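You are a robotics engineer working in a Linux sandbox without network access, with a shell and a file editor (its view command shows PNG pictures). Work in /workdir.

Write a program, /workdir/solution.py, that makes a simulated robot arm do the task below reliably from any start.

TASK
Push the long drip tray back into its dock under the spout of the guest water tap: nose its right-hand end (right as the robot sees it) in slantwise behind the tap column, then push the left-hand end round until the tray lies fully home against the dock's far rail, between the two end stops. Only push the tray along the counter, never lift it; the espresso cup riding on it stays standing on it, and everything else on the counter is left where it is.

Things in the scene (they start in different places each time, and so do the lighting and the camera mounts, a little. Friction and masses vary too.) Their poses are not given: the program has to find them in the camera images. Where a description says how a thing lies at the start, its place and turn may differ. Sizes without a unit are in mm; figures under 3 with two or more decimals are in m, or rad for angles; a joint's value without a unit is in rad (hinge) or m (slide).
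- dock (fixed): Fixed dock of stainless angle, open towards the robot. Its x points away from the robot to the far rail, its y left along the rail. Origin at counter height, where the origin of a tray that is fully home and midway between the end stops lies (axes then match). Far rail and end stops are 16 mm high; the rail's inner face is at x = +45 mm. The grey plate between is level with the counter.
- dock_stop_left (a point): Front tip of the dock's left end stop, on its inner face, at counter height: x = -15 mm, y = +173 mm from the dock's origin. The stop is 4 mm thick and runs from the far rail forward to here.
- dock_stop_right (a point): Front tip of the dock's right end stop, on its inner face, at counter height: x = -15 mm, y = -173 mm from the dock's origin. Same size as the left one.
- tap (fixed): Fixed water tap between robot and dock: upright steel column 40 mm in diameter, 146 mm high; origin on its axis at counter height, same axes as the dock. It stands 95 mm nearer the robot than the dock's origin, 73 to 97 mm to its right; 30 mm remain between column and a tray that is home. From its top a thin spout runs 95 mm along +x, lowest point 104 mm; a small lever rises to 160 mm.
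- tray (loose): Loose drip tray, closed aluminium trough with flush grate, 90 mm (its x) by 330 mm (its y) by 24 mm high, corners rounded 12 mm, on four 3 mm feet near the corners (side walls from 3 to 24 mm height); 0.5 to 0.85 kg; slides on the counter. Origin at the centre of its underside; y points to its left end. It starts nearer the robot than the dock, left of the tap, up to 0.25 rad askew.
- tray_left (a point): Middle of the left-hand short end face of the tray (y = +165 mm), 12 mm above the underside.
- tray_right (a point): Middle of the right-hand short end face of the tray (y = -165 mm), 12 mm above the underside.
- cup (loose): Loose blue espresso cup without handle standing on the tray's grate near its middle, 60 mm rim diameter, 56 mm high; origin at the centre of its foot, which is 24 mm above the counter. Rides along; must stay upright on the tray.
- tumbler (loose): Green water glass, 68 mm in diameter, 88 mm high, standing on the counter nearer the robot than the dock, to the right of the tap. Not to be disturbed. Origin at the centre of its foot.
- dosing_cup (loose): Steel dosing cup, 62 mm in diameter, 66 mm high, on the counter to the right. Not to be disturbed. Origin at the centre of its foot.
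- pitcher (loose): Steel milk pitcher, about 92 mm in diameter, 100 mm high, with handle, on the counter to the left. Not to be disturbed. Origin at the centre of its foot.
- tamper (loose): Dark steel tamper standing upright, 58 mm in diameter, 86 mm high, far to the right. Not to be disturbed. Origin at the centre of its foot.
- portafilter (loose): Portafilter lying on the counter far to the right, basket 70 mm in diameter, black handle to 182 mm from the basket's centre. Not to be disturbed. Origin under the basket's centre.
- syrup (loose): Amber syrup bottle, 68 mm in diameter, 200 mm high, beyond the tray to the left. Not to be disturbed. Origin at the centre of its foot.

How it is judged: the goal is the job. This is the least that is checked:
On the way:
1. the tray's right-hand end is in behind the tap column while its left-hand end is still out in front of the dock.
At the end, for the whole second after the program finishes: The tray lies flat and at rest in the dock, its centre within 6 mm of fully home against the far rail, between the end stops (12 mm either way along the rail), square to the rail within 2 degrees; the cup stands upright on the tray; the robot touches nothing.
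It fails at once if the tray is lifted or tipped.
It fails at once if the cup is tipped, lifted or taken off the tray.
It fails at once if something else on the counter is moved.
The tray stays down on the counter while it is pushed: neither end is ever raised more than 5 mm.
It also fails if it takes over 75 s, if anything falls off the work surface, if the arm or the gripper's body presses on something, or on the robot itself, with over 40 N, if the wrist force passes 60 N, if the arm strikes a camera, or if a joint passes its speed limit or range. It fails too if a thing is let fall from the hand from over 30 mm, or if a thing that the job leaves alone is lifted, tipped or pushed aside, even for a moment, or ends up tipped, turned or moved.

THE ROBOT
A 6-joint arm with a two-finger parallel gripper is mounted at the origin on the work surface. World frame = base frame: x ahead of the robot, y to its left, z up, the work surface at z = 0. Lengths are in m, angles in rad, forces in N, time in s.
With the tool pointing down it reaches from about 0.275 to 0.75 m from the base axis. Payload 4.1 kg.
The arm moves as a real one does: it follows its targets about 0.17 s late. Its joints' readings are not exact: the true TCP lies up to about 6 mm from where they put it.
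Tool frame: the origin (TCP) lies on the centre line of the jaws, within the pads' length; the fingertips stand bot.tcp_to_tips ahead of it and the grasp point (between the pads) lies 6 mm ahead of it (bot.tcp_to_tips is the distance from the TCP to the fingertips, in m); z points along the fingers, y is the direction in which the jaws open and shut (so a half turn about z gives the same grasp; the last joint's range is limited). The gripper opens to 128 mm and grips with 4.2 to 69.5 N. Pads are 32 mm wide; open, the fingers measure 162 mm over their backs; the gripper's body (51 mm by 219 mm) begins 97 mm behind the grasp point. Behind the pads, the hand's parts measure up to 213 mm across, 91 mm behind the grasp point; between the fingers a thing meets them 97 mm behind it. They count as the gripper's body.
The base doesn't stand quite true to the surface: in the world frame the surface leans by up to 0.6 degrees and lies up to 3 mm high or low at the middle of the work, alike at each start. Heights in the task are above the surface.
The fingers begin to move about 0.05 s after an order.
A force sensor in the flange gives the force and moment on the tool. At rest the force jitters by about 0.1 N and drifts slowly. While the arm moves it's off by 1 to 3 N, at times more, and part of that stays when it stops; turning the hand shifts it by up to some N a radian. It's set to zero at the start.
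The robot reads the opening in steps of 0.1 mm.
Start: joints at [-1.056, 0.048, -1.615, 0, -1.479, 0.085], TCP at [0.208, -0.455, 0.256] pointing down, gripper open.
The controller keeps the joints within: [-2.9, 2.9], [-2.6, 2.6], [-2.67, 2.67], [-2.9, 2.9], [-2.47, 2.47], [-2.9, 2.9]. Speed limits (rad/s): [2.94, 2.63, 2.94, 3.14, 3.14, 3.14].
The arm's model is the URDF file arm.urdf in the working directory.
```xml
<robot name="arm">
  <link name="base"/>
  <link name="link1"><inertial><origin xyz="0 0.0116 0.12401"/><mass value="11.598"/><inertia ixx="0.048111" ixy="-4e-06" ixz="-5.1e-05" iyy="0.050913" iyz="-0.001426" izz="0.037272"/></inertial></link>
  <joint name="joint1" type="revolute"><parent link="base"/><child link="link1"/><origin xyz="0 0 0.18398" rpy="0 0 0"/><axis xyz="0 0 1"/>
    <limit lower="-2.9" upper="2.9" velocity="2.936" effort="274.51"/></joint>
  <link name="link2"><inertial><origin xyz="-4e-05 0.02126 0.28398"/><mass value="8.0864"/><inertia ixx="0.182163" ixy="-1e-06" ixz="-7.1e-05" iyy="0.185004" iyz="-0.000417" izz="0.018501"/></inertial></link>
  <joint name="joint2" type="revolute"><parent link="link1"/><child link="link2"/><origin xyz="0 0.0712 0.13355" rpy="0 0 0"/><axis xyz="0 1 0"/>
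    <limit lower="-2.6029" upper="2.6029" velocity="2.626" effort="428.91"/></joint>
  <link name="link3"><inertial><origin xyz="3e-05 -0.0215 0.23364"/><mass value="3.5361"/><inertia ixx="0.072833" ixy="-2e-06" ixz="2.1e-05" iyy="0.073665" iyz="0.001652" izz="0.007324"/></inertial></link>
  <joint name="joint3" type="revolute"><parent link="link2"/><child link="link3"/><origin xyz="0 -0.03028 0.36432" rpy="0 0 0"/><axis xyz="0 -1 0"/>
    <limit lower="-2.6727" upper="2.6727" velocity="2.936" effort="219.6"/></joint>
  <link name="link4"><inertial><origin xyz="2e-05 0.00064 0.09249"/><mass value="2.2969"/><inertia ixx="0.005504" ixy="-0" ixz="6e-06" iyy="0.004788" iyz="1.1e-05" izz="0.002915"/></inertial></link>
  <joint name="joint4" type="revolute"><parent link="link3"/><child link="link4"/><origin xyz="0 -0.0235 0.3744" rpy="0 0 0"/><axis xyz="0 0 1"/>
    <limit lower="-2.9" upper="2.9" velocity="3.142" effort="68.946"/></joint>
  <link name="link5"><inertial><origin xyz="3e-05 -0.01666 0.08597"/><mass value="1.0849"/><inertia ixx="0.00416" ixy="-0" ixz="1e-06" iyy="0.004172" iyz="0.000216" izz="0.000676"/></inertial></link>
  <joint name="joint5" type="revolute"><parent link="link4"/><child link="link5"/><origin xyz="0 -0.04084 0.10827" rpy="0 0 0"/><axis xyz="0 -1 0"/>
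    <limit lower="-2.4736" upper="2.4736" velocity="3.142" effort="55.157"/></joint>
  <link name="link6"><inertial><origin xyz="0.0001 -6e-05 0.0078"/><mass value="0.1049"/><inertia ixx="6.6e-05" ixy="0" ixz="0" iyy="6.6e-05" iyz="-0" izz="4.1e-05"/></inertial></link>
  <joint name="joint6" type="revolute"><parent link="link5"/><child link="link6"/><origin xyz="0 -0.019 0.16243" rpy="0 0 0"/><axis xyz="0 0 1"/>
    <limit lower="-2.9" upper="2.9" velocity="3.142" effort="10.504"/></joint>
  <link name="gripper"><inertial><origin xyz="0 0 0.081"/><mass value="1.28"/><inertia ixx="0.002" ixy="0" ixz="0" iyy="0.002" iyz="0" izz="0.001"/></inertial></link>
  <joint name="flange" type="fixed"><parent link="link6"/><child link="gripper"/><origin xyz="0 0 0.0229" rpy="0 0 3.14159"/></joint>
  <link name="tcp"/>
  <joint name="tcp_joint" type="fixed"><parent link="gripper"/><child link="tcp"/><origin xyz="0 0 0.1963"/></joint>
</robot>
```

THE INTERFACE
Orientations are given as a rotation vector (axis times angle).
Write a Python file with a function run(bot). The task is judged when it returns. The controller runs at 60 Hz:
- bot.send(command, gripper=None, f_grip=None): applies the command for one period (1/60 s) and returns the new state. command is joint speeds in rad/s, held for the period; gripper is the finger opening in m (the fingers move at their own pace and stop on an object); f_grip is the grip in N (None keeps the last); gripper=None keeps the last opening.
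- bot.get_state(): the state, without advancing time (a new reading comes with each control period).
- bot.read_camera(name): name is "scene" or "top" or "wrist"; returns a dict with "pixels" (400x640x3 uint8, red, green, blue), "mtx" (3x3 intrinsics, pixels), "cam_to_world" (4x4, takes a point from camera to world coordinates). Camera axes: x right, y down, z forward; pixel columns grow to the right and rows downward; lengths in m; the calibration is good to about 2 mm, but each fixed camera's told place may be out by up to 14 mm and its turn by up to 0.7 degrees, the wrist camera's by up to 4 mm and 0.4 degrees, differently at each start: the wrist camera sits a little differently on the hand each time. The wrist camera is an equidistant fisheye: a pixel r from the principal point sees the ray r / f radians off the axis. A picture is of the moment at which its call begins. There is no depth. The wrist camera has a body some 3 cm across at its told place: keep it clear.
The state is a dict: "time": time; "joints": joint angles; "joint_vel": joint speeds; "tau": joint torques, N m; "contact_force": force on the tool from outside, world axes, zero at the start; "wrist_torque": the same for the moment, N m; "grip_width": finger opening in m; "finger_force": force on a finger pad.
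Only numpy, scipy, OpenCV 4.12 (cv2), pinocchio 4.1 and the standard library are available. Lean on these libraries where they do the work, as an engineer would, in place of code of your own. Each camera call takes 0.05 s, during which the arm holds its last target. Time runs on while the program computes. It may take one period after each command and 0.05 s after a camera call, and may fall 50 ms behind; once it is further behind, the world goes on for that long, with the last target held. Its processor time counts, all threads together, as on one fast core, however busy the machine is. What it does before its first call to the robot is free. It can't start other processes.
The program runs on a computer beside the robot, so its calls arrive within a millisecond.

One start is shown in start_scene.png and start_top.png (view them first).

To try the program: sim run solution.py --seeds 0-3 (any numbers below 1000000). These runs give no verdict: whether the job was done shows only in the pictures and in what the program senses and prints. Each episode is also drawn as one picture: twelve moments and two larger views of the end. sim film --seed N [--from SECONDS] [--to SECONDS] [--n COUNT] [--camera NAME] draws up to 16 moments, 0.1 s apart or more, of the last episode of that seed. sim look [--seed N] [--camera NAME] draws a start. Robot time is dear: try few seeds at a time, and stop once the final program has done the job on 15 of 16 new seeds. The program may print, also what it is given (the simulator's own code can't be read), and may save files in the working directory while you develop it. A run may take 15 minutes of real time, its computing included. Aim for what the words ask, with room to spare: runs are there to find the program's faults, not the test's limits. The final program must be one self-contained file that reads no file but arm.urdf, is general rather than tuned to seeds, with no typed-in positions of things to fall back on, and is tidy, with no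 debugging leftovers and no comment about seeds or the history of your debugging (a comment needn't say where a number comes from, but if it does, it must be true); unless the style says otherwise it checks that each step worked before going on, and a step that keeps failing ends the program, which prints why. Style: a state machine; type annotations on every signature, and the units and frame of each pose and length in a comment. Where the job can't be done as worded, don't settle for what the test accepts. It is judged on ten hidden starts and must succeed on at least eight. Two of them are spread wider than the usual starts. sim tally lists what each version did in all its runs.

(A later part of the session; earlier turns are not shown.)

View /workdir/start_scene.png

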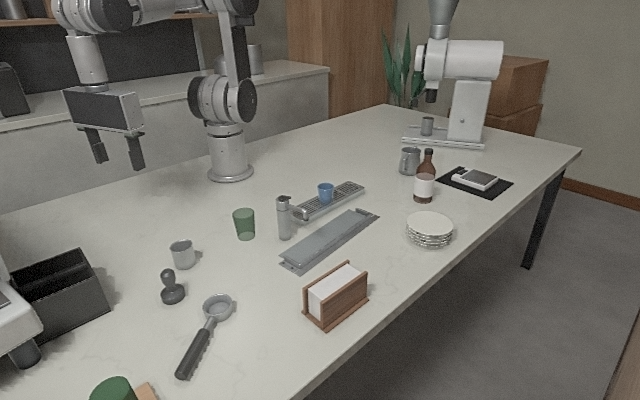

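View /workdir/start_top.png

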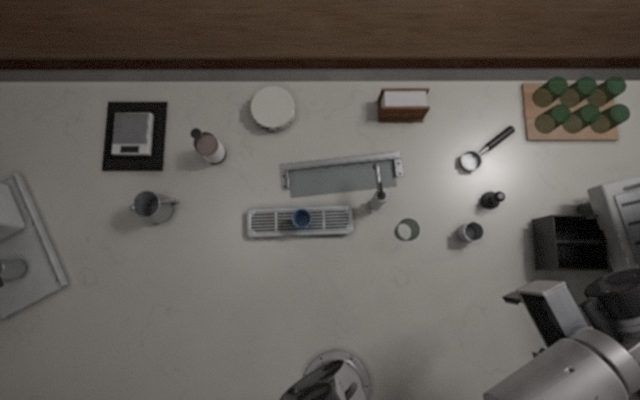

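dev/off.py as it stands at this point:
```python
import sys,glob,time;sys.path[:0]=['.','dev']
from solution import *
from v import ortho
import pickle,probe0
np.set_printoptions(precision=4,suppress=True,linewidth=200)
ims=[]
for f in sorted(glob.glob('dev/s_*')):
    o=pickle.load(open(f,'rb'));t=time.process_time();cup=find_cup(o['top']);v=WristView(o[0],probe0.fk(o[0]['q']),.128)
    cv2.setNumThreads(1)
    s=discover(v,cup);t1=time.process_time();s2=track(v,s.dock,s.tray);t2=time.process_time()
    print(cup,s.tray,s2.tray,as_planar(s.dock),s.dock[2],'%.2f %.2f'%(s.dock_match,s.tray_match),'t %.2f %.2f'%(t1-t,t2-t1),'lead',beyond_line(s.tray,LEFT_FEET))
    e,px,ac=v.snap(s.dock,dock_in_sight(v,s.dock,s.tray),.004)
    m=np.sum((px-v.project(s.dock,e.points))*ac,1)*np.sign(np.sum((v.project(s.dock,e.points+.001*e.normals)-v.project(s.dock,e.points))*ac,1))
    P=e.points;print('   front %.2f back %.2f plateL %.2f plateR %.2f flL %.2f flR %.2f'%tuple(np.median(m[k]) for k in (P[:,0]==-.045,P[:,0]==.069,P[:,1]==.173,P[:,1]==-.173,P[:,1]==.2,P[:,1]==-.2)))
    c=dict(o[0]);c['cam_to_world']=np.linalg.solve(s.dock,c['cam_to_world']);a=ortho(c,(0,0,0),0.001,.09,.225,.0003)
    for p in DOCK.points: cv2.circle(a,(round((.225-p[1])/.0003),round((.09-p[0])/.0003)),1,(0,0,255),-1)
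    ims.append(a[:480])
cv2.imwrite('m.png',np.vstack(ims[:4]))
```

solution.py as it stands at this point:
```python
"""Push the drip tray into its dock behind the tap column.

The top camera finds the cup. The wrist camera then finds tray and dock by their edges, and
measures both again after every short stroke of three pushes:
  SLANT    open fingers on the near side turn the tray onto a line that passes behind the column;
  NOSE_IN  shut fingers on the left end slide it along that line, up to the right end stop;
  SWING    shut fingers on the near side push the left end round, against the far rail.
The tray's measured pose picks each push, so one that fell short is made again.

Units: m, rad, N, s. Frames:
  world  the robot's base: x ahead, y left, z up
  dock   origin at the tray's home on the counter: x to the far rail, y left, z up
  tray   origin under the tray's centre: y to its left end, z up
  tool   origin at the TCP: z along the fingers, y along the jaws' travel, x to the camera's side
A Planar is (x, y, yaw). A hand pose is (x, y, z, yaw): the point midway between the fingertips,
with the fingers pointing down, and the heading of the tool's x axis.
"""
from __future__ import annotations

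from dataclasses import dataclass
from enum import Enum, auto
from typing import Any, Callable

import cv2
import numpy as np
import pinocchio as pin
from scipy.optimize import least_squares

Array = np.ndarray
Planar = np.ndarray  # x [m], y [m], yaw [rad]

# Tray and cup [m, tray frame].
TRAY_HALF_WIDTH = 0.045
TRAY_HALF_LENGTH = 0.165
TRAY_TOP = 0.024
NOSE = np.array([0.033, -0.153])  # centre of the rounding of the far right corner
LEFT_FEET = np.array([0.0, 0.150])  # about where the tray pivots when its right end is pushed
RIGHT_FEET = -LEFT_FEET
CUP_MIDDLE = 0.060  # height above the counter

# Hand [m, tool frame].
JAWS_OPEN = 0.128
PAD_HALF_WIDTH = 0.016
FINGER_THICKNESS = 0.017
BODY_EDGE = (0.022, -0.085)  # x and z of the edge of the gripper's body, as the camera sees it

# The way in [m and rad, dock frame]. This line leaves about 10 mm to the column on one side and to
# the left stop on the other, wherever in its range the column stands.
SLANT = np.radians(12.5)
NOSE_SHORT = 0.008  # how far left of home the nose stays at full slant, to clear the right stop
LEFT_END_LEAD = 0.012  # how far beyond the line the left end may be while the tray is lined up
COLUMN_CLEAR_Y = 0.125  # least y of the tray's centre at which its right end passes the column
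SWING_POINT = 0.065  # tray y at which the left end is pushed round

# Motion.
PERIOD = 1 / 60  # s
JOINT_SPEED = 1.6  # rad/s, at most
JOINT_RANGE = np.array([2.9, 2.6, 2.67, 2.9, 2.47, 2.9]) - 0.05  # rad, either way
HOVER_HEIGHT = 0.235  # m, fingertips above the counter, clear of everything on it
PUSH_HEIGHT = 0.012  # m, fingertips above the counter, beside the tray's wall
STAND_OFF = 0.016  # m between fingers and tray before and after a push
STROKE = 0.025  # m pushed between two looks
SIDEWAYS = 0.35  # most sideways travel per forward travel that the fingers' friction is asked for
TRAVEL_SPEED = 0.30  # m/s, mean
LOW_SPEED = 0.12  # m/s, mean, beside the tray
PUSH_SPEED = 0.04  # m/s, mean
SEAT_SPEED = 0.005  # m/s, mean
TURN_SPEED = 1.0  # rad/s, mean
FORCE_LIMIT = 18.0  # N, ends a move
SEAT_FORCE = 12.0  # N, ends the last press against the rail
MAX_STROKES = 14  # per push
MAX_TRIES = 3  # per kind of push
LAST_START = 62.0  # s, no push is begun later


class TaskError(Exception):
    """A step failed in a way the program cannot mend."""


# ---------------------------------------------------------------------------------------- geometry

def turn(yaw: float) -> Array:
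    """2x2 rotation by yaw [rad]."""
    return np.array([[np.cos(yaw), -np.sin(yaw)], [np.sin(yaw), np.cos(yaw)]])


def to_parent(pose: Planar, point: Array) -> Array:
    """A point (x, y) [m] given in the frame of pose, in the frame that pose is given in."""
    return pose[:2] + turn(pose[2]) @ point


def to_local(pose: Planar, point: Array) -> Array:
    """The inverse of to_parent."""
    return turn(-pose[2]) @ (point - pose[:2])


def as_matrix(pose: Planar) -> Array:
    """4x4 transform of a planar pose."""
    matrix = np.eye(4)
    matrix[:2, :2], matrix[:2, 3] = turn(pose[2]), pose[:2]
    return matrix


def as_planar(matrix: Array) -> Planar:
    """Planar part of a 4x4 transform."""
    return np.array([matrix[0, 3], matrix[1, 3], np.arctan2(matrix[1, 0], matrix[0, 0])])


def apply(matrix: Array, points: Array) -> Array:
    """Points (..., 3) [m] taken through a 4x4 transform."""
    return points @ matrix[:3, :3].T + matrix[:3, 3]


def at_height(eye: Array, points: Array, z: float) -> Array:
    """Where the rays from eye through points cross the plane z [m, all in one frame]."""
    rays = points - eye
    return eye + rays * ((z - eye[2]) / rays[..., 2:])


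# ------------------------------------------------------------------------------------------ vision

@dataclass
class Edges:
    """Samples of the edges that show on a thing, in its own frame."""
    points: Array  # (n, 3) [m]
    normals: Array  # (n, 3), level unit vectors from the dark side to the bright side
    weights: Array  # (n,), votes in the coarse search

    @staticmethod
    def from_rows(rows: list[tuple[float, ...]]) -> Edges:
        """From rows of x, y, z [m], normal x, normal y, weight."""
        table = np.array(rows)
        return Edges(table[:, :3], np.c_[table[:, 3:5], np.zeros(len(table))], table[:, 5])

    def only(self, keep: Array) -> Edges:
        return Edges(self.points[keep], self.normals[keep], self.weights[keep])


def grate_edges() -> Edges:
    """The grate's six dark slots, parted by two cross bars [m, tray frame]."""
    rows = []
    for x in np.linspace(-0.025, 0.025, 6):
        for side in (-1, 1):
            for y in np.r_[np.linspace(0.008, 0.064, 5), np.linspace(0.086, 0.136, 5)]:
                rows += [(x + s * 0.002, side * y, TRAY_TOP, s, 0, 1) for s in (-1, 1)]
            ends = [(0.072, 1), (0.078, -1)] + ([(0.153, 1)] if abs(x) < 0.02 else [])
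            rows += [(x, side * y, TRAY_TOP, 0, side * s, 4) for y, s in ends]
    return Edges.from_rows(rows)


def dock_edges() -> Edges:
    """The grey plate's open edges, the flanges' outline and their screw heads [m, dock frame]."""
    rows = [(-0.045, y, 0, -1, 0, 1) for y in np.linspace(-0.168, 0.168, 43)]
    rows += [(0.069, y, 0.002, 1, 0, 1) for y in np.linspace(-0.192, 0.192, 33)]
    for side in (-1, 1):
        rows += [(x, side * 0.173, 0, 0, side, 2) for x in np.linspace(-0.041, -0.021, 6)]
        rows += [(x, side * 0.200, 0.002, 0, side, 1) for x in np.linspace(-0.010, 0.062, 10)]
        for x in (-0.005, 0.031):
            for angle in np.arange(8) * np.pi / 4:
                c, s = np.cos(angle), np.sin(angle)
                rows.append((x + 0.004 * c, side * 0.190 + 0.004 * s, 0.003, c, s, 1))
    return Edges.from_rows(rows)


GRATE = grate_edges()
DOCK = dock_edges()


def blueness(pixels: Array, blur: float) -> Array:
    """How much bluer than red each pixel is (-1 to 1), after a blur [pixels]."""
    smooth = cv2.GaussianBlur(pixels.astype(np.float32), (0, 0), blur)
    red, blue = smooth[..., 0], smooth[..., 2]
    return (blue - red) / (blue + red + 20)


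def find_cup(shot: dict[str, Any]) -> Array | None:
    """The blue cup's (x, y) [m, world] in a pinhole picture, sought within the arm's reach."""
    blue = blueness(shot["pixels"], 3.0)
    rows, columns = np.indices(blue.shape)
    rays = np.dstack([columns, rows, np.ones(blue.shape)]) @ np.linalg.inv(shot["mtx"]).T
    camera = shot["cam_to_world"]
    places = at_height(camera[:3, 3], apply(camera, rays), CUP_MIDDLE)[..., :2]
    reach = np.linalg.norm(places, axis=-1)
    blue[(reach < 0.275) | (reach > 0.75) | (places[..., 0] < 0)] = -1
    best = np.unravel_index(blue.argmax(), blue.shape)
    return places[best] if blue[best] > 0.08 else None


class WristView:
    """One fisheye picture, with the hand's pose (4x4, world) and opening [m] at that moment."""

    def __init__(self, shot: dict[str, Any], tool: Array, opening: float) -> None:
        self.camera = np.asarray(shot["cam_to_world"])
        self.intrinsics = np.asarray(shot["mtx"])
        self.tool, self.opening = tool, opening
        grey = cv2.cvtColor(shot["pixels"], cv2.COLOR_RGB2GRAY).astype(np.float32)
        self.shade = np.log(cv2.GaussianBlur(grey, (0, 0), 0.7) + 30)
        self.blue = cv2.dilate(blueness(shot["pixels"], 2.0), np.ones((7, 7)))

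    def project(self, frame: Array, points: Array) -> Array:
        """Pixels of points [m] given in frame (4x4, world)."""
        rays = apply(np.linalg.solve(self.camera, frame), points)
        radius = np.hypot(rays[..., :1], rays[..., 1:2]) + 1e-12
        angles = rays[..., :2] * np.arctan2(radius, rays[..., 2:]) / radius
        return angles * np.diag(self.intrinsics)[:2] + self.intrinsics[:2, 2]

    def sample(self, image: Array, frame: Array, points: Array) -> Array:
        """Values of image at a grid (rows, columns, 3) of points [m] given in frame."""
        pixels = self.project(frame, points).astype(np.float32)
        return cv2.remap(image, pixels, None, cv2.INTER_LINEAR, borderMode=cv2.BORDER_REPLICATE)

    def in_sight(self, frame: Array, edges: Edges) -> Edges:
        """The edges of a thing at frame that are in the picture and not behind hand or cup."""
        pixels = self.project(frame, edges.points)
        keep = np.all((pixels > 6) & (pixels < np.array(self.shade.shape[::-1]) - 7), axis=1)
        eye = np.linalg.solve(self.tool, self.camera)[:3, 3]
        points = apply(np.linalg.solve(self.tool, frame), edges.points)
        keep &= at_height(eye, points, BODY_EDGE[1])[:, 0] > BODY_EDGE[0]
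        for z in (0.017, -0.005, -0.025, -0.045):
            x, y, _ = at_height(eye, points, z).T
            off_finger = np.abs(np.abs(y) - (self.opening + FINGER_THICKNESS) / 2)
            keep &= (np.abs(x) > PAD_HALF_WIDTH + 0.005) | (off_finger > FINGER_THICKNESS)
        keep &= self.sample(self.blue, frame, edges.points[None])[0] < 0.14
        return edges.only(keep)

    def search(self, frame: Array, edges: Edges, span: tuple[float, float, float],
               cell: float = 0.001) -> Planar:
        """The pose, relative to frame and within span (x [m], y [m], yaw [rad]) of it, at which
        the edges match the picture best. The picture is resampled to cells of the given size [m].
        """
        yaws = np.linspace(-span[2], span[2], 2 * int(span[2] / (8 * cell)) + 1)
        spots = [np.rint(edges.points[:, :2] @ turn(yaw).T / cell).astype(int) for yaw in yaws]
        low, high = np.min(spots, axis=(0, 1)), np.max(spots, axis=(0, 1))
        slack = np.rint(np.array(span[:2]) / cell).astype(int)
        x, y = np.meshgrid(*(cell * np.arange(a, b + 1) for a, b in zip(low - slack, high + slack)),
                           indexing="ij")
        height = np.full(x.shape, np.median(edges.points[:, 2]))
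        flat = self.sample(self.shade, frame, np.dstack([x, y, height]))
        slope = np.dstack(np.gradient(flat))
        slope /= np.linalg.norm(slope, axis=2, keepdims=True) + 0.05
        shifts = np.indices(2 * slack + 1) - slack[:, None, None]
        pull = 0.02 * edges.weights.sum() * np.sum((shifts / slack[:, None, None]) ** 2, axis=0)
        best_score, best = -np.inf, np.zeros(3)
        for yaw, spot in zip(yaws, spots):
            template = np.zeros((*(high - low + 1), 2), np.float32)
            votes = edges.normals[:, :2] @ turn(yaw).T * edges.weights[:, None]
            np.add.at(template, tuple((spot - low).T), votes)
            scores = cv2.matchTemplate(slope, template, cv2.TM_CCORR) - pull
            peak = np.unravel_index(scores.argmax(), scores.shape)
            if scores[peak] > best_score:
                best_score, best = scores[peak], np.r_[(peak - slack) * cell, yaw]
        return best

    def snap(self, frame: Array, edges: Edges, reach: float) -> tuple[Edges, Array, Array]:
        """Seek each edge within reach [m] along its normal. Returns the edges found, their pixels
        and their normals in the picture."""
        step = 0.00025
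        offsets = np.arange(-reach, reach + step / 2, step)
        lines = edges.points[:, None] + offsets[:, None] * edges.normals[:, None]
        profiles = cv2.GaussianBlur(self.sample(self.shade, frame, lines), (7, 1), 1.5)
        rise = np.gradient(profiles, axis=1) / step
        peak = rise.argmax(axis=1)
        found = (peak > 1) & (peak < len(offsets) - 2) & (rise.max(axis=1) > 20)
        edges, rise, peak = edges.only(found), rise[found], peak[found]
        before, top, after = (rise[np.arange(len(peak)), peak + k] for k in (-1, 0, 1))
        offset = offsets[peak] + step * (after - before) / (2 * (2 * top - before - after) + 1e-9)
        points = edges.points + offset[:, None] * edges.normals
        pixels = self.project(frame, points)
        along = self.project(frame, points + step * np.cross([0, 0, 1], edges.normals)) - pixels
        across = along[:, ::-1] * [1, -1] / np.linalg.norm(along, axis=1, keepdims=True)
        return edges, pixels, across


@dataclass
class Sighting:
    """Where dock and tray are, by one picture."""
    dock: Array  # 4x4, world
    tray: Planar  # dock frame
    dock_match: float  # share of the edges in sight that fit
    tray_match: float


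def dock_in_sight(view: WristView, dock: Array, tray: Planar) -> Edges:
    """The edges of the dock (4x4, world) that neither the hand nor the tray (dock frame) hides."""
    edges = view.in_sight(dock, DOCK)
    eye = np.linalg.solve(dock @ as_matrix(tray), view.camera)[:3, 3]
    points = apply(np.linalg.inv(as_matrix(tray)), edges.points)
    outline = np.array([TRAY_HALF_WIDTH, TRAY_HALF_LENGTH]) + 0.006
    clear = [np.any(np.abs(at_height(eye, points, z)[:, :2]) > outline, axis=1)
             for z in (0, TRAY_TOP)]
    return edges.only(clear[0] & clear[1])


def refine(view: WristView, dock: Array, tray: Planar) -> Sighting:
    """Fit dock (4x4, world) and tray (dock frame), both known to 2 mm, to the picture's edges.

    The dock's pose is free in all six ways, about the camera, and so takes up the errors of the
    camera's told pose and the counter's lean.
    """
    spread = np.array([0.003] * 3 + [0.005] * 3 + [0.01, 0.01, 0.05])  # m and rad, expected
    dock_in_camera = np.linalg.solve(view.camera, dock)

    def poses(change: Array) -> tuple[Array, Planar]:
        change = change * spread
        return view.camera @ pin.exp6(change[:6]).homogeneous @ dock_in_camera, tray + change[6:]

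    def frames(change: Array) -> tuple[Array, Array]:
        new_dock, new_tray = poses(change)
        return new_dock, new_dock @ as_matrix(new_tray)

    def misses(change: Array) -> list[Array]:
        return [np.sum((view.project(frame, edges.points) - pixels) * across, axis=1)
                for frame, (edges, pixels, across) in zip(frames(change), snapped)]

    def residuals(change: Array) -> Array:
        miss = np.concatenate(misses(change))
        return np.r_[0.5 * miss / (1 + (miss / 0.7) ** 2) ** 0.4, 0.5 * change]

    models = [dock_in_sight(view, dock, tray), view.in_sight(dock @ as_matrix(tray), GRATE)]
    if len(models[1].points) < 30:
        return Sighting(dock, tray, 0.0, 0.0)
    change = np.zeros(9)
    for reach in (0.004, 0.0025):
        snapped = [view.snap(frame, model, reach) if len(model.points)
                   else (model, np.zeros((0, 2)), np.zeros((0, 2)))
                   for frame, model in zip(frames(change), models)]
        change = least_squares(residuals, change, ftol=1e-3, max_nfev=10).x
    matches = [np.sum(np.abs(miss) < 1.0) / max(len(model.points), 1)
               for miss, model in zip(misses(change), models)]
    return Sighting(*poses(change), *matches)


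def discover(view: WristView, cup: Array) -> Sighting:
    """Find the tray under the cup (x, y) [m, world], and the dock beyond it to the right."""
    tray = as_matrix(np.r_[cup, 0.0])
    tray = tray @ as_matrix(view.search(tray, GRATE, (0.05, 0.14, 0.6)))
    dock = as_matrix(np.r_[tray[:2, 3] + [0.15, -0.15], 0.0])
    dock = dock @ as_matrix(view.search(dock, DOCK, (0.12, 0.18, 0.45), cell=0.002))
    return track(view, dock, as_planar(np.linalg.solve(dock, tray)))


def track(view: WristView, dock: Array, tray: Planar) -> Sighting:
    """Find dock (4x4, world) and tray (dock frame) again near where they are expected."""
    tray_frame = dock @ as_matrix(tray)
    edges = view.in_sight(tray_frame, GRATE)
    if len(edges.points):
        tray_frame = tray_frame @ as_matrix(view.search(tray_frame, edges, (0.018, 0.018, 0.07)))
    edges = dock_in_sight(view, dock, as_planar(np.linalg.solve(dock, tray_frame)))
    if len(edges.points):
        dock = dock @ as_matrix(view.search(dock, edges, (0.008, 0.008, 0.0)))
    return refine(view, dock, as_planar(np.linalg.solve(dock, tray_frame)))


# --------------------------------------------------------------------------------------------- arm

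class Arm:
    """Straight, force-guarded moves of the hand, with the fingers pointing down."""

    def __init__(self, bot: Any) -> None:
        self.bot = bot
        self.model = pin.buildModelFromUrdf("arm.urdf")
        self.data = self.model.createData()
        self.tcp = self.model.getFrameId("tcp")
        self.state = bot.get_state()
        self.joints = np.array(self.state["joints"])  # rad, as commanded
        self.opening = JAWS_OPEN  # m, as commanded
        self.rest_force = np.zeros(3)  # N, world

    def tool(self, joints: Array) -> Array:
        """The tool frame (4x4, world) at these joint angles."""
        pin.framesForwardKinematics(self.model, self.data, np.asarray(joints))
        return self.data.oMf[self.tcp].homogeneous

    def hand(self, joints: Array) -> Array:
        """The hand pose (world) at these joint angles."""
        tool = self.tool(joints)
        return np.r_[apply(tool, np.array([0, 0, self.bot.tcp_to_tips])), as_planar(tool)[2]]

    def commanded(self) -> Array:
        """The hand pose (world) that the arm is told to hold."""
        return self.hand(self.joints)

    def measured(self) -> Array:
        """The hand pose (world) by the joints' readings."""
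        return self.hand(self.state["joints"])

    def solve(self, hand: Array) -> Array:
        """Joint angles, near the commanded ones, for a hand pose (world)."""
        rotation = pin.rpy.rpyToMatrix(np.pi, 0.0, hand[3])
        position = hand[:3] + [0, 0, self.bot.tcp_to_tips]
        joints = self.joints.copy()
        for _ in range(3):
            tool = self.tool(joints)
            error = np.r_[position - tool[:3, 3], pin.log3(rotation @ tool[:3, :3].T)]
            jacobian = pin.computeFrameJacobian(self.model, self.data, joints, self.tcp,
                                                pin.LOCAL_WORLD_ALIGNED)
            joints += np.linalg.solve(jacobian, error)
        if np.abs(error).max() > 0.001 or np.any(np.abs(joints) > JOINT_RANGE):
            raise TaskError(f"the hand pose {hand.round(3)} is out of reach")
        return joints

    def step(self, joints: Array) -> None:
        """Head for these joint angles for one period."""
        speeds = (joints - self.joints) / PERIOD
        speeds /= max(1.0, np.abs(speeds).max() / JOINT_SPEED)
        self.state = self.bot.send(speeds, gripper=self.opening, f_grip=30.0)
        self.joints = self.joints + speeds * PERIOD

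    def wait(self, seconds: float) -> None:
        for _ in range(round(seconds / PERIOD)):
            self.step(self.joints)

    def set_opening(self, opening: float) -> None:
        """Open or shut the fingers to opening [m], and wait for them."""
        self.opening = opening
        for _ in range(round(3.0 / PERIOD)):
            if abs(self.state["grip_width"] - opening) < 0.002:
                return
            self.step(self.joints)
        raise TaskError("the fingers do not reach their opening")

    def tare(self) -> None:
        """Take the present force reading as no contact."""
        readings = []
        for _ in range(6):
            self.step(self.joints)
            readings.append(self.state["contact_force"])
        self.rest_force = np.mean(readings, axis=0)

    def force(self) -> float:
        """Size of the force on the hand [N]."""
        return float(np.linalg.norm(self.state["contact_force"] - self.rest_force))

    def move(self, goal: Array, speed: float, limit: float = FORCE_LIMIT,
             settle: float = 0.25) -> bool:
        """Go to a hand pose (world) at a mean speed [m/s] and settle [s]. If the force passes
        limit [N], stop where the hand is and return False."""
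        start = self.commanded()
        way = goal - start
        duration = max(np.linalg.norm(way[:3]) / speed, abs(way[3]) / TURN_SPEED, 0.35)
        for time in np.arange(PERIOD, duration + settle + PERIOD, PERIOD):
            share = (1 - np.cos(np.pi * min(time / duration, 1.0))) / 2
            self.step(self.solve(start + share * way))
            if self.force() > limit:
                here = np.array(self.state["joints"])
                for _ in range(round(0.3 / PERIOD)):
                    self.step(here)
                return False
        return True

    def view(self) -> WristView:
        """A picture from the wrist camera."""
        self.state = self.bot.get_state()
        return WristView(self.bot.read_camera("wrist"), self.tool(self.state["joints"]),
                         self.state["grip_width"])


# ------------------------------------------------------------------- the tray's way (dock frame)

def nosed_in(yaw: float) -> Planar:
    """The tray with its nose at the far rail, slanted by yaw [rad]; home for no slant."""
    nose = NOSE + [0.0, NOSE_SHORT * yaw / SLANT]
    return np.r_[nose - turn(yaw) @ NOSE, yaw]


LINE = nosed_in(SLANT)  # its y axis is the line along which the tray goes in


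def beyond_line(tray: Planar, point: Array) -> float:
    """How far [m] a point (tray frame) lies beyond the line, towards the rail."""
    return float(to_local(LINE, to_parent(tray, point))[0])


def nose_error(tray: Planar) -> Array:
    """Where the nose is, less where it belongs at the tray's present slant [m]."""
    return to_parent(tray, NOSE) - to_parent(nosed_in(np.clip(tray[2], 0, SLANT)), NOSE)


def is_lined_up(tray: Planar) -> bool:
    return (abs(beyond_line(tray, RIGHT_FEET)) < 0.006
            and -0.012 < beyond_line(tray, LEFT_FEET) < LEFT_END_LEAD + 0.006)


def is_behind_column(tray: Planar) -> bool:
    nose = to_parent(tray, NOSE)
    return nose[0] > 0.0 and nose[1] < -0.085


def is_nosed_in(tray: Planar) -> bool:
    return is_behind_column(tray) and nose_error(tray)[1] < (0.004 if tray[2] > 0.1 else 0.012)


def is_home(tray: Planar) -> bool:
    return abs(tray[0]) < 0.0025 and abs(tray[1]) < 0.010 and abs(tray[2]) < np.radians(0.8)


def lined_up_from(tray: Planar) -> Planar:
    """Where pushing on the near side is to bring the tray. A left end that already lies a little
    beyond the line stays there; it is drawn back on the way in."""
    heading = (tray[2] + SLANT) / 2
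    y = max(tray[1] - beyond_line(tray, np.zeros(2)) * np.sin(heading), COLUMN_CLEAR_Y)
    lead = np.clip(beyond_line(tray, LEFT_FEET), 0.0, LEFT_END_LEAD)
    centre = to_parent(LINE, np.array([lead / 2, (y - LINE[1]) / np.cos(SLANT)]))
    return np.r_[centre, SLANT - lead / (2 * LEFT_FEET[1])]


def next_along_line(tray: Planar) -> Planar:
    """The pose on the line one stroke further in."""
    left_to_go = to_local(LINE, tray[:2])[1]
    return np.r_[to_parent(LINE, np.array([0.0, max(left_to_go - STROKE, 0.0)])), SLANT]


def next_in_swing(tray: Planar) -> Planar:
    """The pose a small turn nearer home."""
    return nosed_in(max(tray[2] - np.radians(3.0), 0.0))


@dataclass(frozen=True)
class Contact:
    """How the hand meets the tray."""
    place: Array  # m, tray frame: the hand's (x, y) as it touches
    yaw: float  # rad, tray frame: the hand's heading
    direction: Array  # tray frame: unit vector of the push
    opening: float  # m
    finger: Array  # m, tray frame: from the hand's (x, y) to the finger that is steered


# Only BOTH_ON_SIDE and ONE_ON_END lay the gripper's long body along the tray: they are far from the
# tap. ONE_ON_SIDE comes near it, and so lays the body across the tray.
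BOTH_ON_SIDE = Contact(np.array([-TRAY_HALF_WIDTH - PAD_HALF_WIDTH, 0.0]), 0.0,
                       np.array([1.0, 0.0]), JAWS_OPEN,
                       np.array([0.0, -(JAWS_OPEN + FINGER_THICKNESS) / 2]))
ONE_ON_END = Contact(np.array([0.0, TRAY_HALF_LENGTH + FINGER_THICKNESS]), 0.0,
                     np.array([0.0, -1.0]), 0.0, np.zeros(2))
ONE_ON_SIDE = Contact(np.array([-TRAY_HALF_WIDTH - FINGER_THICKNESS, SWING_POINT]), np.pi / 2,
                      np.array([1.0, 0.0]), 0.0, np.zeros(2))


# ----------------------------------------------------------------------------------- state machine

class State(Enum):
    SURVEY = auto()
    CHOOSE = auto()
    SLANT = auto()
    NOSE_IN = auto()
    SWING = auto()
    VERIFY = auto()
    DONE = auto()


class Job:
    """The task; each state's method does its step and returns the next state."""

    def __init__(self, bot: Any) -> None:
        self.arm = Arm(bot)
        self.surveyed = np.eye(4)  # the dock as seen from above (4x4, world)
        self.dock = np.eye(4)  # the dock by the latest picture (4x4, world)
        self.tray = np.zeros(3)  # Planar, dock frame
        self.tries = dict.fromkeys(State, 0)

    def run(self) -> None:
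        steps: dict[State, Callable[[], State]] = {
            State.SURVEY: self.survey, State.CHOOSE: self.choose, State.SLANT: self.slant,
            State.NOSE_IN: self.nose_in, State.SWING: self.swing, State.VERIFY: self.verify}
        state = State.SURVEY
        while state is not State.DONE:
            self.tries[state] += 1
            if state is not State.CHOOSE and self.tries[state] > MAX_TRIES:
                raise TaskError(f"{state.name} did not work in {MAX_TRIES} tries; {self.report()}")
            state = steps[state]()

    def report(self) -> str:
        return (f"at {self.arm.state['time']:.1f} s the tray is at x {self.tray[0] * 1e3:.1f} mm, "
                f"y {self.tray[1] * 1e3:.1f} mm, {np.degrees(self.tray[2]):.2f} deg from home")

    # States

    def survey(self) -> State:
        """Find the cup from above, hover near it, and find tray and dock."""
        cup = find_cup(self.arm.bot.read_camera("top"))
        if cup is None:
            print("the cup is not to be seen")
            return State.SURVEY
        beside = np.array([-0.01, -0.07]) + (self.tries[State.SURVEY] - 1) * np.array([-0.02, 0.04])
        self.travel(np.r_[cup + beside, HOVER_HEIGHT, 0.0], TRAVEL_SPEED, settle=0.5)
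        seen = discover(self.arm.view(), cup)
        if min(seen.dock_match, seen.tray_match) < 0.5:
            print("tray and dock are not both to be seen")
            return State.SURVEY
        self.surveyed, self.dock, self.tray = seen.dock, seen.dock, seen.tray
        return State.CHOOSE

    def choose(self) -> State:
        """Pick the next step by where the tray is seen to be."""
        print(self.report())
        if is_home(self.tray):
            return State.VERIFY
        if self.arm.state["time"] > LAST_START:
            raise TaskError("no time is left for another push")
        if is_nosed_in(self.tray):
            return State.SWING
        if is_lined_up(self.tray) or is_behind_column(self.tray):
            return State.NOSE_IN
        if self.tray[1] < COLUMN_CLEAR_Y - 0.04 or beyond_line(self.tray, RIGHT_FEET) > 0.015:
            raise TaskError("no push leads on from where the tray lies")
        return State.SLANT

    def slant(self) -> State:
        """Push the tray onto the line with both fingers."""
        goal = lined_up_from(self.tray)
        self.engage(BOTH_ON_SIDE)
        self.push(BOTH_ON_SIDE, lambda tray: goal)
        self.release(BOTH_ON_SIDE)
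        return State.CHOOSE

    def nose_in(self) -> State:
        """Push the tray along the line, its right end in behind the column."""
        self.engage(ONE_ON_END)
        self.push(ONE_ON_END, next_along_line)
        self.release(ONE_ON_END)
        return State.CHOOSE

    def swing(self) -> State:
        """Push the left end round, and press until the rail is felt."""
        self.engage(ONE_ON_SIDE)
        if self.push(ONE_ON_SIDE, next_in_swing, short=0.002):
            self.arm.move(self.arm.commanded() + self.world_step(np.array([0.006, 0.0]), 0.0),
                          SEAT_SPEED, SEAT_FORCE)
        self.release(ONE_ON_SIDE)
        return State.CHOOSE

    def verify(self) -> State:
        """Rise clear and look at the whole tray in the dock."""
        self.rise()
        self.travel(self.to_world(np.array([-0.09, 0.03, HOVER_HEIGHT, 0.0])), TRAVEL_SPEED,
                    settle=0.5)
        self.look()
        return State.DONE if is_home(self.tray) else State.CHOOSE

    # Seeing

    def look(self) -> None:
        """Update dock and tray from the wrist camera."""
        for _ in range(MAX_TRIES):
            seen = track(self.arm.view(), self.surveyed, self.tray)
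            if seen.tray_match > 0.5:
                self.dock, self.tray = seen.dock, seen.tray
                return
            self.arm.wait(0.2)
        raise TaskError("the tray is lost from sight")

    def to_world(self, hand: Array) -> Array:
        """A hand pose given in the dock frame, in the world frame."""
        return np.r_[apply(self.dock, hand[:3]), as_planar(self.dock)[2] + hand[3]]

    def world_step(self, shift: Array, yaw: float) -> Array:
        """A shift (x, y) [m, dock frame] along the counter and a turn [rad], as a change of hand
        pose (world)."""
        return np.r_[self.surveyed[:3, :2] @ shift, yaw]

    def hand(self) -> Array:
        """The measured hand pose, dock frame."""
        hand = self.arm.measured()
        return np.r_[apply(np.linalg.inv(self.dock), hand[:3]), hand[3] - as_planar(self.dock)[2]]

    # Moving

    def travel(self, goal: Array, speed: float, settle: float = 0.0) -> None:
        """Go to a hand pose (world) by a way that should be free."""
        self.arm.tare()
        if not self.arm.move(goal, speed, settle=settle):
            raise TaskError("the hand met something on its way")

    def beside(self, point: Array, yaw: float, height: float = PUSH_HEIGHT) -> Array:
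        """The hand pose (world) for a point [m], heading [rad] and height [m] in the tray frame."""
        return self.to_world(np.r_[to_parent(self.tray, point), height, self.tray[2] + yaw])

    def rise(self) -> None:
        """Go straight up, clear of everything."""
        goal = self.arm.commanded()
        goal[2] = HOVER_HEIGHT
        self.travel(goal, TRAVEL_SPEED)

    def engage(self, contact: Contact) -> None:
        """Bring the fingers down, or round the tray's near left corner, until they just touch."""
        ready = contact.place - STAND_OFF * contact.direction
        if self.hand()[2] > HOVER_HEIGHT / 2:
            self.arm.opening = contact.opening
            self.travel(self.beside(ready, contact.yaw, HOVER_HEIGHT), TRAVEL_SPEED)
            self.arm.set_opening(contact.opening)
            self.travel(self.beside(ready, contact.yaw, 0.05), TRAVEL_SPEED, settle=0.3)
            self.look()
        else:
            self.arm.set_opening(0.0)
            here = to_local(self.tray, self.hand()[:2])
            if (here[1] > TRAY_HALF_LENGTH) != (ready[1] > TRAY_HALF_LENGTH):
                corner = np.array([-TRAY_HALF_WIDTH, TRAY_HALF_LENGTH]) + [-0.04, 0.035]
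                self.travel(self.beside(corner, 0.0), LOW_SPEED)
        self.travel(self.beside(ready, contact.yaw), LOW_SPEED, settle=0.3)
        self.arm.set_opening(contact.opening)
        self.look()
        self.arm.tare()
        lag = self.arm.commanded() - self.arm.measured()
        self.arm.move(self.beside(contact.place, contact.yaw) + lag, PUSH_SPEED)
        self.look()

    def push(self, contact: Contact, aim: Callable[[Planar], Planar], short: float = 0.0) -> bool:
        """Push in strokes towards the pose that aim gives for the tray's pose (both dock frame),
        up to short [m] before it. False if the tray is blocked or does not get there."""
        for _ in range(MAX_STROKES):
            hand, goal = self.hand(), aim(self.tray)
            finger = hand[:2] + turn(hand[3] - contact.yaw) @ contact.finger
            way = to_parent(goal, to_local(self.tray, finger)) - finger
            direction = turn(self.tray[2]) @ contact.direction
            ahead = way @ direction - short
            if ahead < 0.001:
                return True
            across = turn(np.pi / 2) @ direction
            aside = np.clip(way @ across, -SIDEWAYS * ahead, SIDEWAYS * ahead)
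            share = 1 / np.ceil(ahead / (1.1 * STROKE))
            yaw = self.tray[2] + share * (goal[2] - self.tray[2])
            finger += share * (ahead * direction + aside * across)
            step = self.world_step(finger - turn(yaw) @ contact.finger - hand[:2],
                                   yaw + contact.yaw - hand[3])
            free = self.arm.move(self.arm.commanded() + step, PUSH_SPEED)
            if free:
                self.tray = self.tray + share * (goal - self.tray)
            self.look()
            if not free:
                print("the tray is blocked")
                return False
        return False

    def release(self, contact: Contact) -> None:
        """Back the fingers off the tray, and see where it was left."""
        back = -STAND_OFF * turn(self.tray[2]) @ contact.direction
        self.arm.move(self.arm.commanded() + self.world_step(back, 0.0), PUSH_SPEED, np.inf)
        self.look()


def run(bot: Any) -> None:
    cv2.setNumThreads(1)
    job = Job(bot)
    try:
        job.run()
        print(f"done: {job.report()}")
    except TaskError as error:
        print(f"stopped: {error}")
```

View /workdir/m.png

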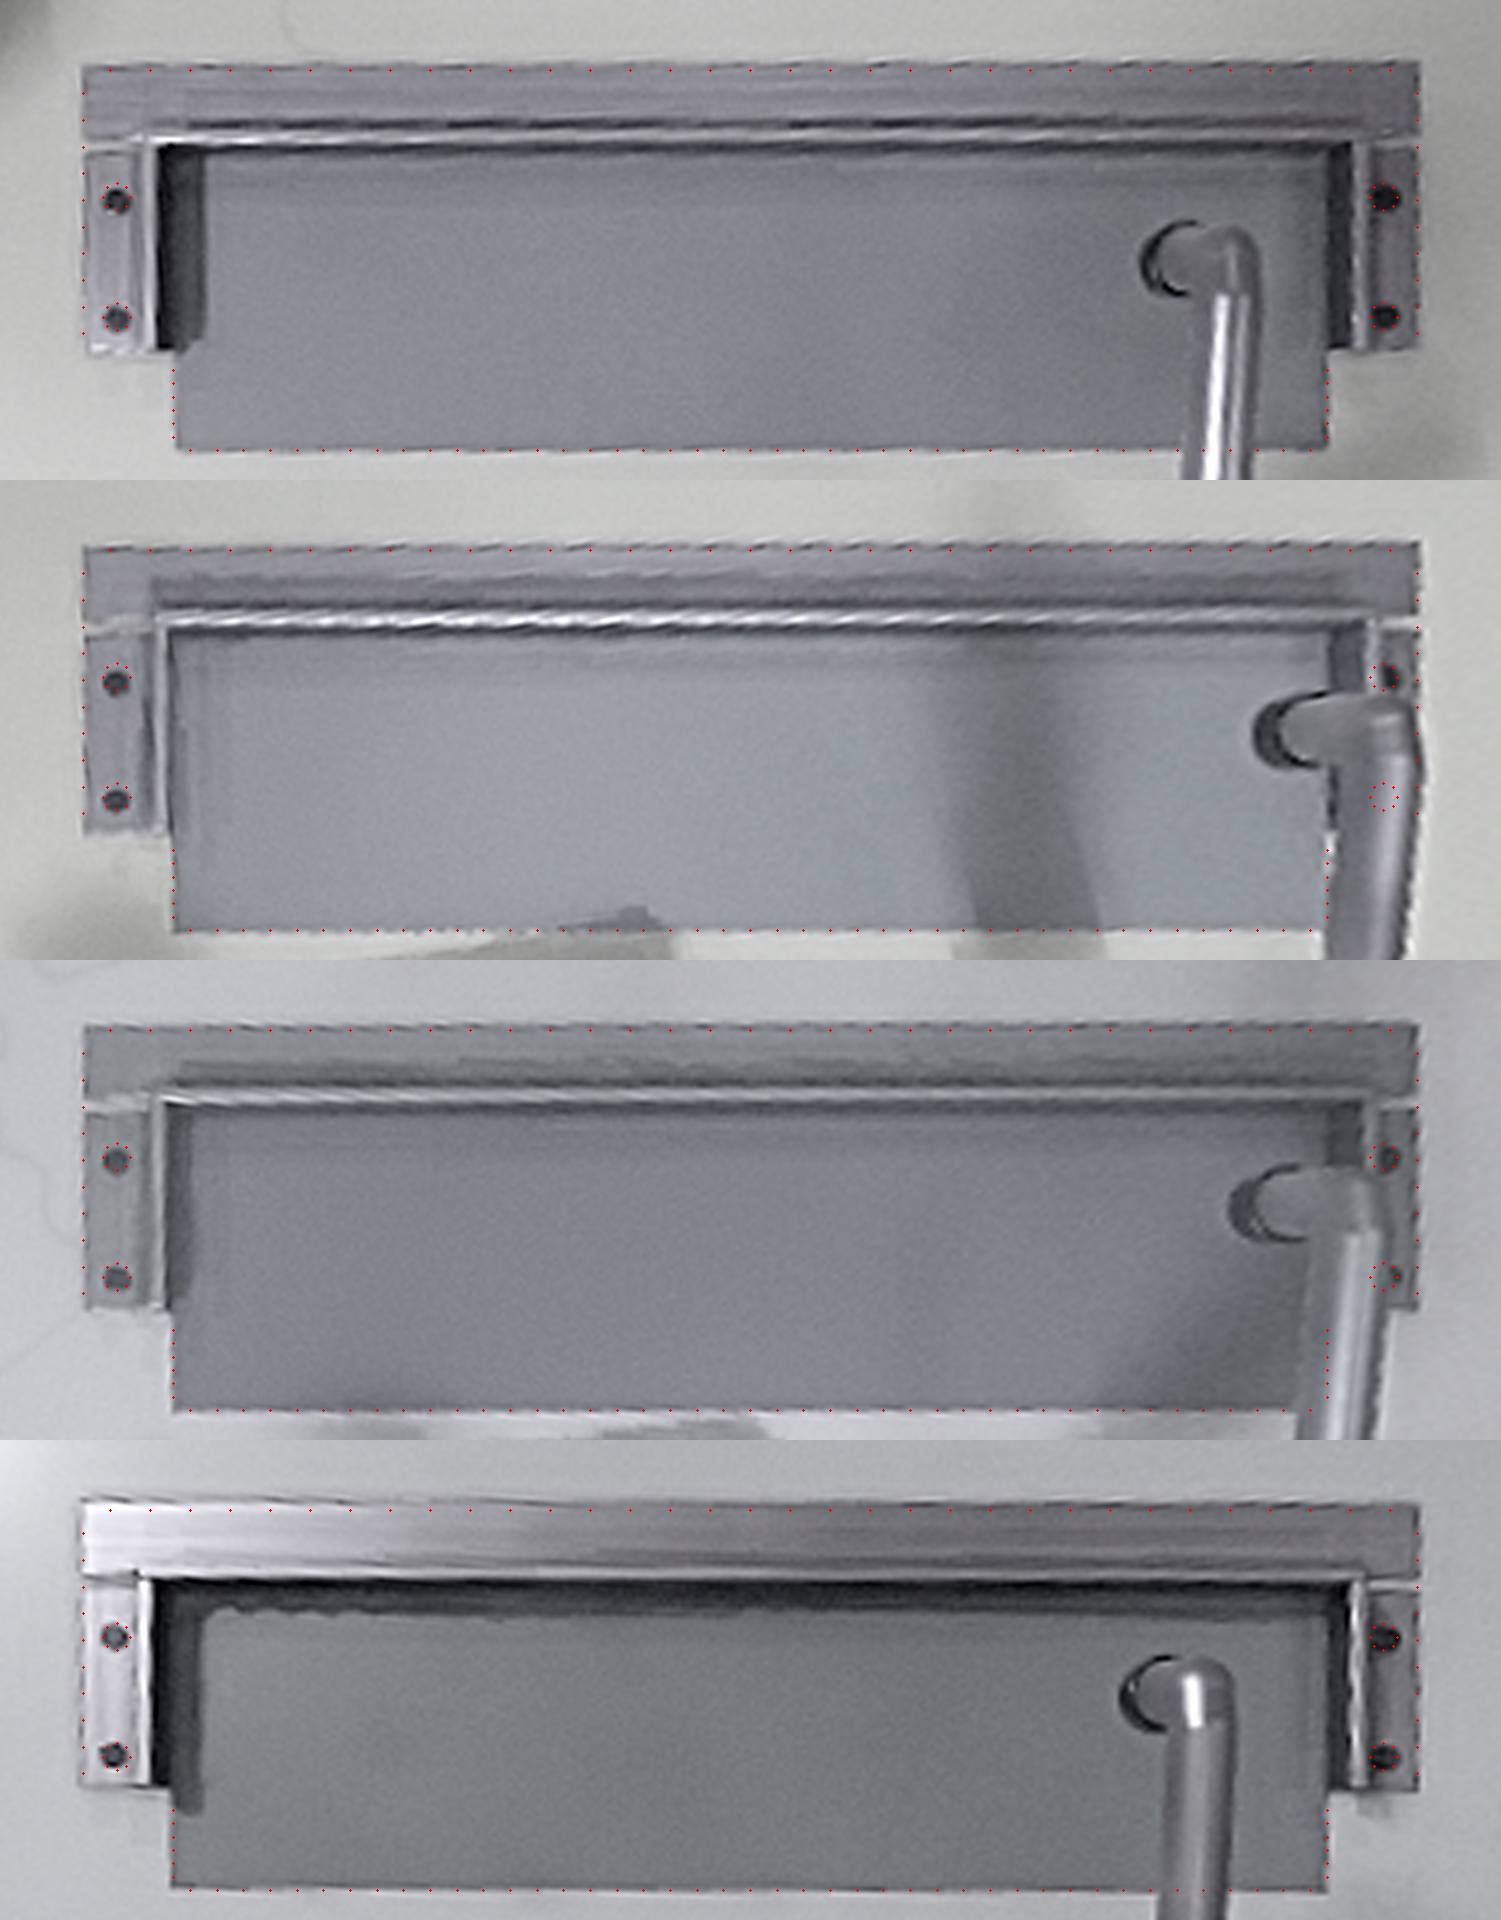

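```bash
cd /workdir; sed -i 's/(0.069, y, 0.002/(0.071, y, 0.002/' solution.py; sed -i 's/==.069/==.071/' dev/off.py; python3 dev/off.py
cat > dev/tail.py <<'E'


# ---- logging wrapper
import pickle as _pk
_run=run
def run(bot):
    log=dict(st=[],looks=[]);cur={}
    class B:
        tcp_to_tips=bot.tcp_to_tips
        def get_state(s): return bot.get_state()
        def send(s,*a,**k):
            r=bot.send(*a,**k);log['st'].append((r['time'],*r['contact_force'],*r['joints']));return r
        def read_camera(s,n):
            c=bot.read_camera(n);cur['c']=c;return c
    global track
    t0=track;l0=Job.look;m0=Arm.move;pk=[0]
    def tr(view,dock,tray):
        s=t0(view,dock,tray);cur['s']=s
        log['looks'].append(dict(c=cur['c'],tool=view.tool,op=view.opening,dock0=dock,tray0=tray,dock=s.dock,tray=s.tray));return s
    track=tr
    f0=Arm.force
    def fo(s):
        f=f0(s);pk[0]=max(pk[0],f);return f
    Arm.force=fo
    def look(j):
        l0(j);s=cur['s'];h=j.hand();d=(s.dock[:3,3]-j.surveyed[:3,3])*1e3;c=to_local(j.tray,h[:2])*1e3
        print('  %4.1f tray %6.1f %6.1f %5.2f | L %5.1f R %5.1f | hand %6.1f %6.1f z%5.1f %5.1f | dd %4.1f %4.1f %4.1f %5.2f | m %.2f %.2f F %.1f'%(j.arm.state['time'],*j.tray[:2]*1e3,np.degrees(j.tray[2]),beyond_line(j.tray,LEFT_FEET)*1e3,beyond_line(j.tray,RIGHT_FEET)*1e3,*c,h[2]*1e3,np.degrees(h[3]-j.tray[2]),*d,np.degrees(as_planar(s.dock)[2]-as_planar(j.surveyed)[2]),s.dock_match,s.tray_match,pk[0]));pk[0]=0
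    Job.look=look
    try:_run(B())
    finally:
        n='dev/l_%d.pkl'%int(abs(log['looks'][0]['dock'][1,3])*1e6);print(n);_pk.dump(log,open(n,'wb'))
E
cat solution.py dev/tail.py > dev/logged.py; sim run dev/logged.py --seeds 6
```

```text
[0.5012 0.162 ] [-0.1376  0.1472  0.1115] [-0.1376  0.1473  0.1114] [ 0.6267  0.0789 -0.0609] [ 0.0016 -0.0028  1.      0.0008] 0.97 0.98 t 1.67 0.07 lead -0.05436227703725644
   front 0.09 back 0.19 plateL 0.17 plateR 0.59 flL 0.15 flR 0.06
[0.5048 0.051 ] [-0.1356  0.1744  0.2117] [-0.1357  0.1742  0.2118] [ 0.6244 -0.1389 -0.1082] [ 0.0007 -0.0036  1.      0.0002] 0.88 0.93 t 1.64 0.07 lead -0.06153781589529667
   front 0.03 back 0.08 plateL 0.35 plateR -0.12 flL -0.13 flR 0.09
[0.5352 0.2453] [-0.1306  0.1643  0.1526] [-0.1305  0.1643  0.1518] [0.6894 0.0847 0.1168] [ 0.0008 -0.0037  1.      0.0035] 0.98 0.90 t 1.98 0.10 lead -0.04988944030040833
   front 0.01 back 0.16 plateL 0.64 plateR 0.74 flL -0.00 flR -0.09
[0.5401 0.0044] [-0.1351  0.1697  0.0051] [-0.1349  0.1695  0.0053] [ 0.6723 -0.0612  0.0201] [ 0.0018 -0.0013  1.      0.0041] 0.90 0.98 t 2.25 0.09 lead -0.03126459329286144
   front 0.11 back 0.37 plateL 0.35 plateR 0.82 flL 1.16 flR 0.31
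[0.5828 0.053 ] [-0.1375  0.156   0.0738] [-0.1374  0.156   0.0739] [ 0.6819 -0.1378 -0.1113] [ 0.0028 -0.0032  1.      0.0023] 0.93 0.98 t 1.74 0.07 lead -0.04669062389753904
   front 0.17 back 0.35 plateL 1.10 plateR -0.43 flL -0.22 flR 0.19
seed 6: ran (35.52 s, 1.53 s of it while the program computed)
  peaks (forces smoothed over 0.04 s; joint_speed as a share of its limit): {'wrist_N': 18.76, 'joint_speed': 0.51}
  printed:
    at 2.7 s the tray is at x -132.4 mm, y 168.6 mm, -7.48 deg from home
       5.8 tray -132.7  171.3 -7.43 | L  -9.2 R -111.4 | hand  -76.7   -2.1 z 51.4  -0.3 | dd  1.6 -1.2 -0.7  0.13 | m 0.90 0.96 F 7.9
       6.7 tray -133.1  171.9 -7.33 | L  -9.6 R -111.4 | hand  -78.7   -1.2 z  9.7  -0.0 | dd  1.8 -1.9 -0.2  0.02 | m 0.95 0.95 F 3.0
       7.4 tray -132.4  167.4 -7.45 | L  -9.6 R -112.0 | hand  -62.0   -0.8 z  9.6  -0.0 | dd  1.5  2.8 -0.3  0.14 | m 1.00 0.95 F 1.7
       8.2 tray -116.6  167.3 -4.08 | L  -2.6 R -88.2 | hand  -63.2   -1.0 z 10.3   1.5 | dd  1.4  2.7 -0.1  0.12 | m 1.00 0.94 F 16.3
       8.9 tray  -98.3  168.1  0.18 | L   4.6 R -59.4 | hand  -63.1   -0.9 z  9.9   1.4 | dd  1.4  2.5  0.0  0.05 | m 0.85 0.94 F 15.1
       9.6 tray  -80.7  169.3  4.18 | L  11.7 R -31.7 | hand  -64.1   -1.3 z  9.9   2.1 | dd  1.1  1.8  0.9  0.10 | m 0.97 0.94 F 14.6
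      10.4 tray  -64.8  168.8  8.32 | L  16.4 R  -5.5 | hand  -66.9   -2.5 z  9.7   4.2 | dd  1.1  1.8  1.2  0.05 | m 0.98 0.95 F 15.4
      11.1 tray  -64.6  168.7  8.31 | L  16.6 R  -5.3 | hand  -81.9   -2.2 z 11.5   4.4 | dd  1.1  1.8  1.2  0.08 | m 1.00 0.97 F 14.5
    at 11.1 s the tray is at x -64.6 mm, y 168.7 mm, 8.31 deg from home
      14.8 tray  -64.5  168.1  8.24 | L  16.7 R  -5.6 | hand   -2.4  197.6 z 10.7   0.1 | dd  2.1  2.4  1.0  0.06 | m 0.81 0.93 F 2.4
      15.6 tray  -64.6  167.8  8.21 | L  16.6 R  -5.8 | hand    0.2  182.2 z 10.7   0.0 | dd  2.1  2.6  1.0  0.05 | m 0.70 0.88 F 3.6
      16.6 tray  -63.2  143.2 10.21 | L   7.5 R  -4.5 | hand   -0.1  182.4 z 10.4   2.3 | dd  2.1  2.4  1.2  0.09 | m 0.71 0.93 F 14.1
      17.6 tray  -60.7  118.4 12.01 | L  -0.2 R  -2.7 | hand    0.4  182.1 z 10.5   0.5 | dd  2.0  2.4  1.2  0.13 | m 0.76 0.91 F 10.3
      18.5 tray  -54.7   94.5 12.22 | L  -0.0 R  -1.5 | hand    0.4  182.0 z 10.4   0.3 | dd  1.9  2.2  1.1  0.09 | m 0.77 0.93 F 9.8
      19.4 tray  -48.6   70.4 12.34 | L   0.4 R  -0.5 | hand    0.4  182.0 z 10.3   0.1 | dd  1.6  2.1  1.3  0.13 | m 0.80 0.93 F 10.3
      20.4 tray  -43.1   46.2 12.44 | L   0.3 R  -0.1 | hand    0.4  182.1 z 10.3   0.1 | dd  1.4  1.9  1.3  0.14 | m 0.81 0.90 F 10.9
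      21.3 tray  -37.4   22.3 12.47 | L   0.6 R   0.4 | hand    0.3  182.0 z 10.1   0.0 | dd  1.1  1.6  1.6  0.17 | m 0.86 0.90 F 11.4
      22.2 tray  -32.7   -2.0 12.44 | L  -0.1 R  -0.4 | hand    0.4  182.0 z 10.3   0.1 | dd  0.9  1.3  1.5  0.11 | m 0.85 0.89 F 12.6
      22.9 tray  -32.9   -2.2 12.39 | L  -0.1 R  -0.7 | hand   -0.6  196.5 z  9.7   0.2 | dd  1.2  1.5  1.4  0.15 | m 0.87 0.89 F 12.6
    at 22.9 s the tray is at x -32.9 mm, y -2.2 mm, 12.39 deg from home
      25.8 tray  -32.3   -1.9 12.66 | L  -0.2 R   0.7 | hand  -76.5   64.6 z 11.8  89.6 | dd -0.2  2.1  1.1  0.16 | m 0.92 0.93 F 9.6
      26.6 tray  -32.3   -1.6 12.60 | L   0.0 R   0.6 | hand  -62.6   64.3 z 10.5  90.0 | dd -0.4  1.8  1.3  0.16 | m 0.92 0.93 F 1.2
      27.3 tray  -29.0   -0.7 11.27 | L   6.9 R   0.5 | hand  -62.2   65.0 z 12.4  89.1 | dd -0.3  1.8  1.2  0.17 | m 0.92 0.94 F 19.0
    the tray is blocked
      28.0 tray  -29.1   -0.8 11.29 | L   6.7 R   0.4 | hand  -78.3   64.7 z 14.0  89.1 | dd -0.0  2.0  1.1  0.20 | m 0.95 0.93 F 1.4
    at 28.0 s the tray is at x -29.1 mm, y -0.8 mm, 11.29 deg from home
      28.8 tray  -28.9   -0.8 11.32 | L   6.8 R   0.7 | hand  -77.9   64.6 z 12.0  89.9 | dd -0.3  2.0  1.3  0.16 | m 0.92 0.94 F 1.3
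      29.6 tray  -29.0   -0.7 11.27 | L   6.9 R   0.4 | hand  -62.3   65.2 z 10.8  90.1 | dd -0.2  1.9  1.2  0.20 | m 0.95 0.94 F 4.3
      30.4 tray  -25.0   -0.1  9.71 | L  15.0 R   0.4 | hand  -62.1   65.4 z 12.4  89.2 | dd -0.2  1.8  1.3  0.17 | m 0.90 0.94 F 19.3
    the tray is blocked
      31.1 tray  -25.1   -0.1  9.70 | L  14.9 R   0.3 | hand  -78.3   65.2 z 14.1  89.3 | dd -0.0  1.9  1.2  0.20 | m 0.90 0.93 F 1.7
    at 31.1 s the tray is at x -25.1 mm, y -0.1 mm, 9.70 deg from home
      31.9 tray  -25.0   -0.2  9.76 | L  14.9 R   0.6 | hand  -78.0   65.0 z 12.2  90.0 | dd -0.1  1.9  1.1  0.15 | m 0.89 0.94 F 1.3
      32.7 tray  -25.0   -0.1  9.68 | L  15.1 R   0.3 | hand  -62.2   64.9 z 10.3  90.0 | dd -0.2  1.8  1.4  0.20 | m 0.89 0.94 F 4.0
      33.5 tray  -21.1    0.0  8.04 | L  23.2 R  -0.1 | hand  -62.0   64.9 z 12.2  89.3 | dd -0.1  1.7  1.3  0.19 | m 0.90 0.94 F 18.5
    the tray is blocked
      34.2 tray  -21.0   -0.2  8.11 | L  23.1 R   0.1 | hand  -78.2   64.6 z 13.7  89.2 | dd -0.0  1.9  1.2  0.19 | m 0.92 0.92 F 2.1
    at 34.2 s the tray is at x -21.0 mm, y -0.2 mm, 8.11 deg from home
    stopped: SWING did not work in 3 tries; at 34.2 s the tray is at x -21.0 mm, y -0.2 mm, 8.11 deg from home
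    dev/l_17211.pkl
seed 6 drawn, picture: /workdir/pics/film_7_6.png
1 run
```

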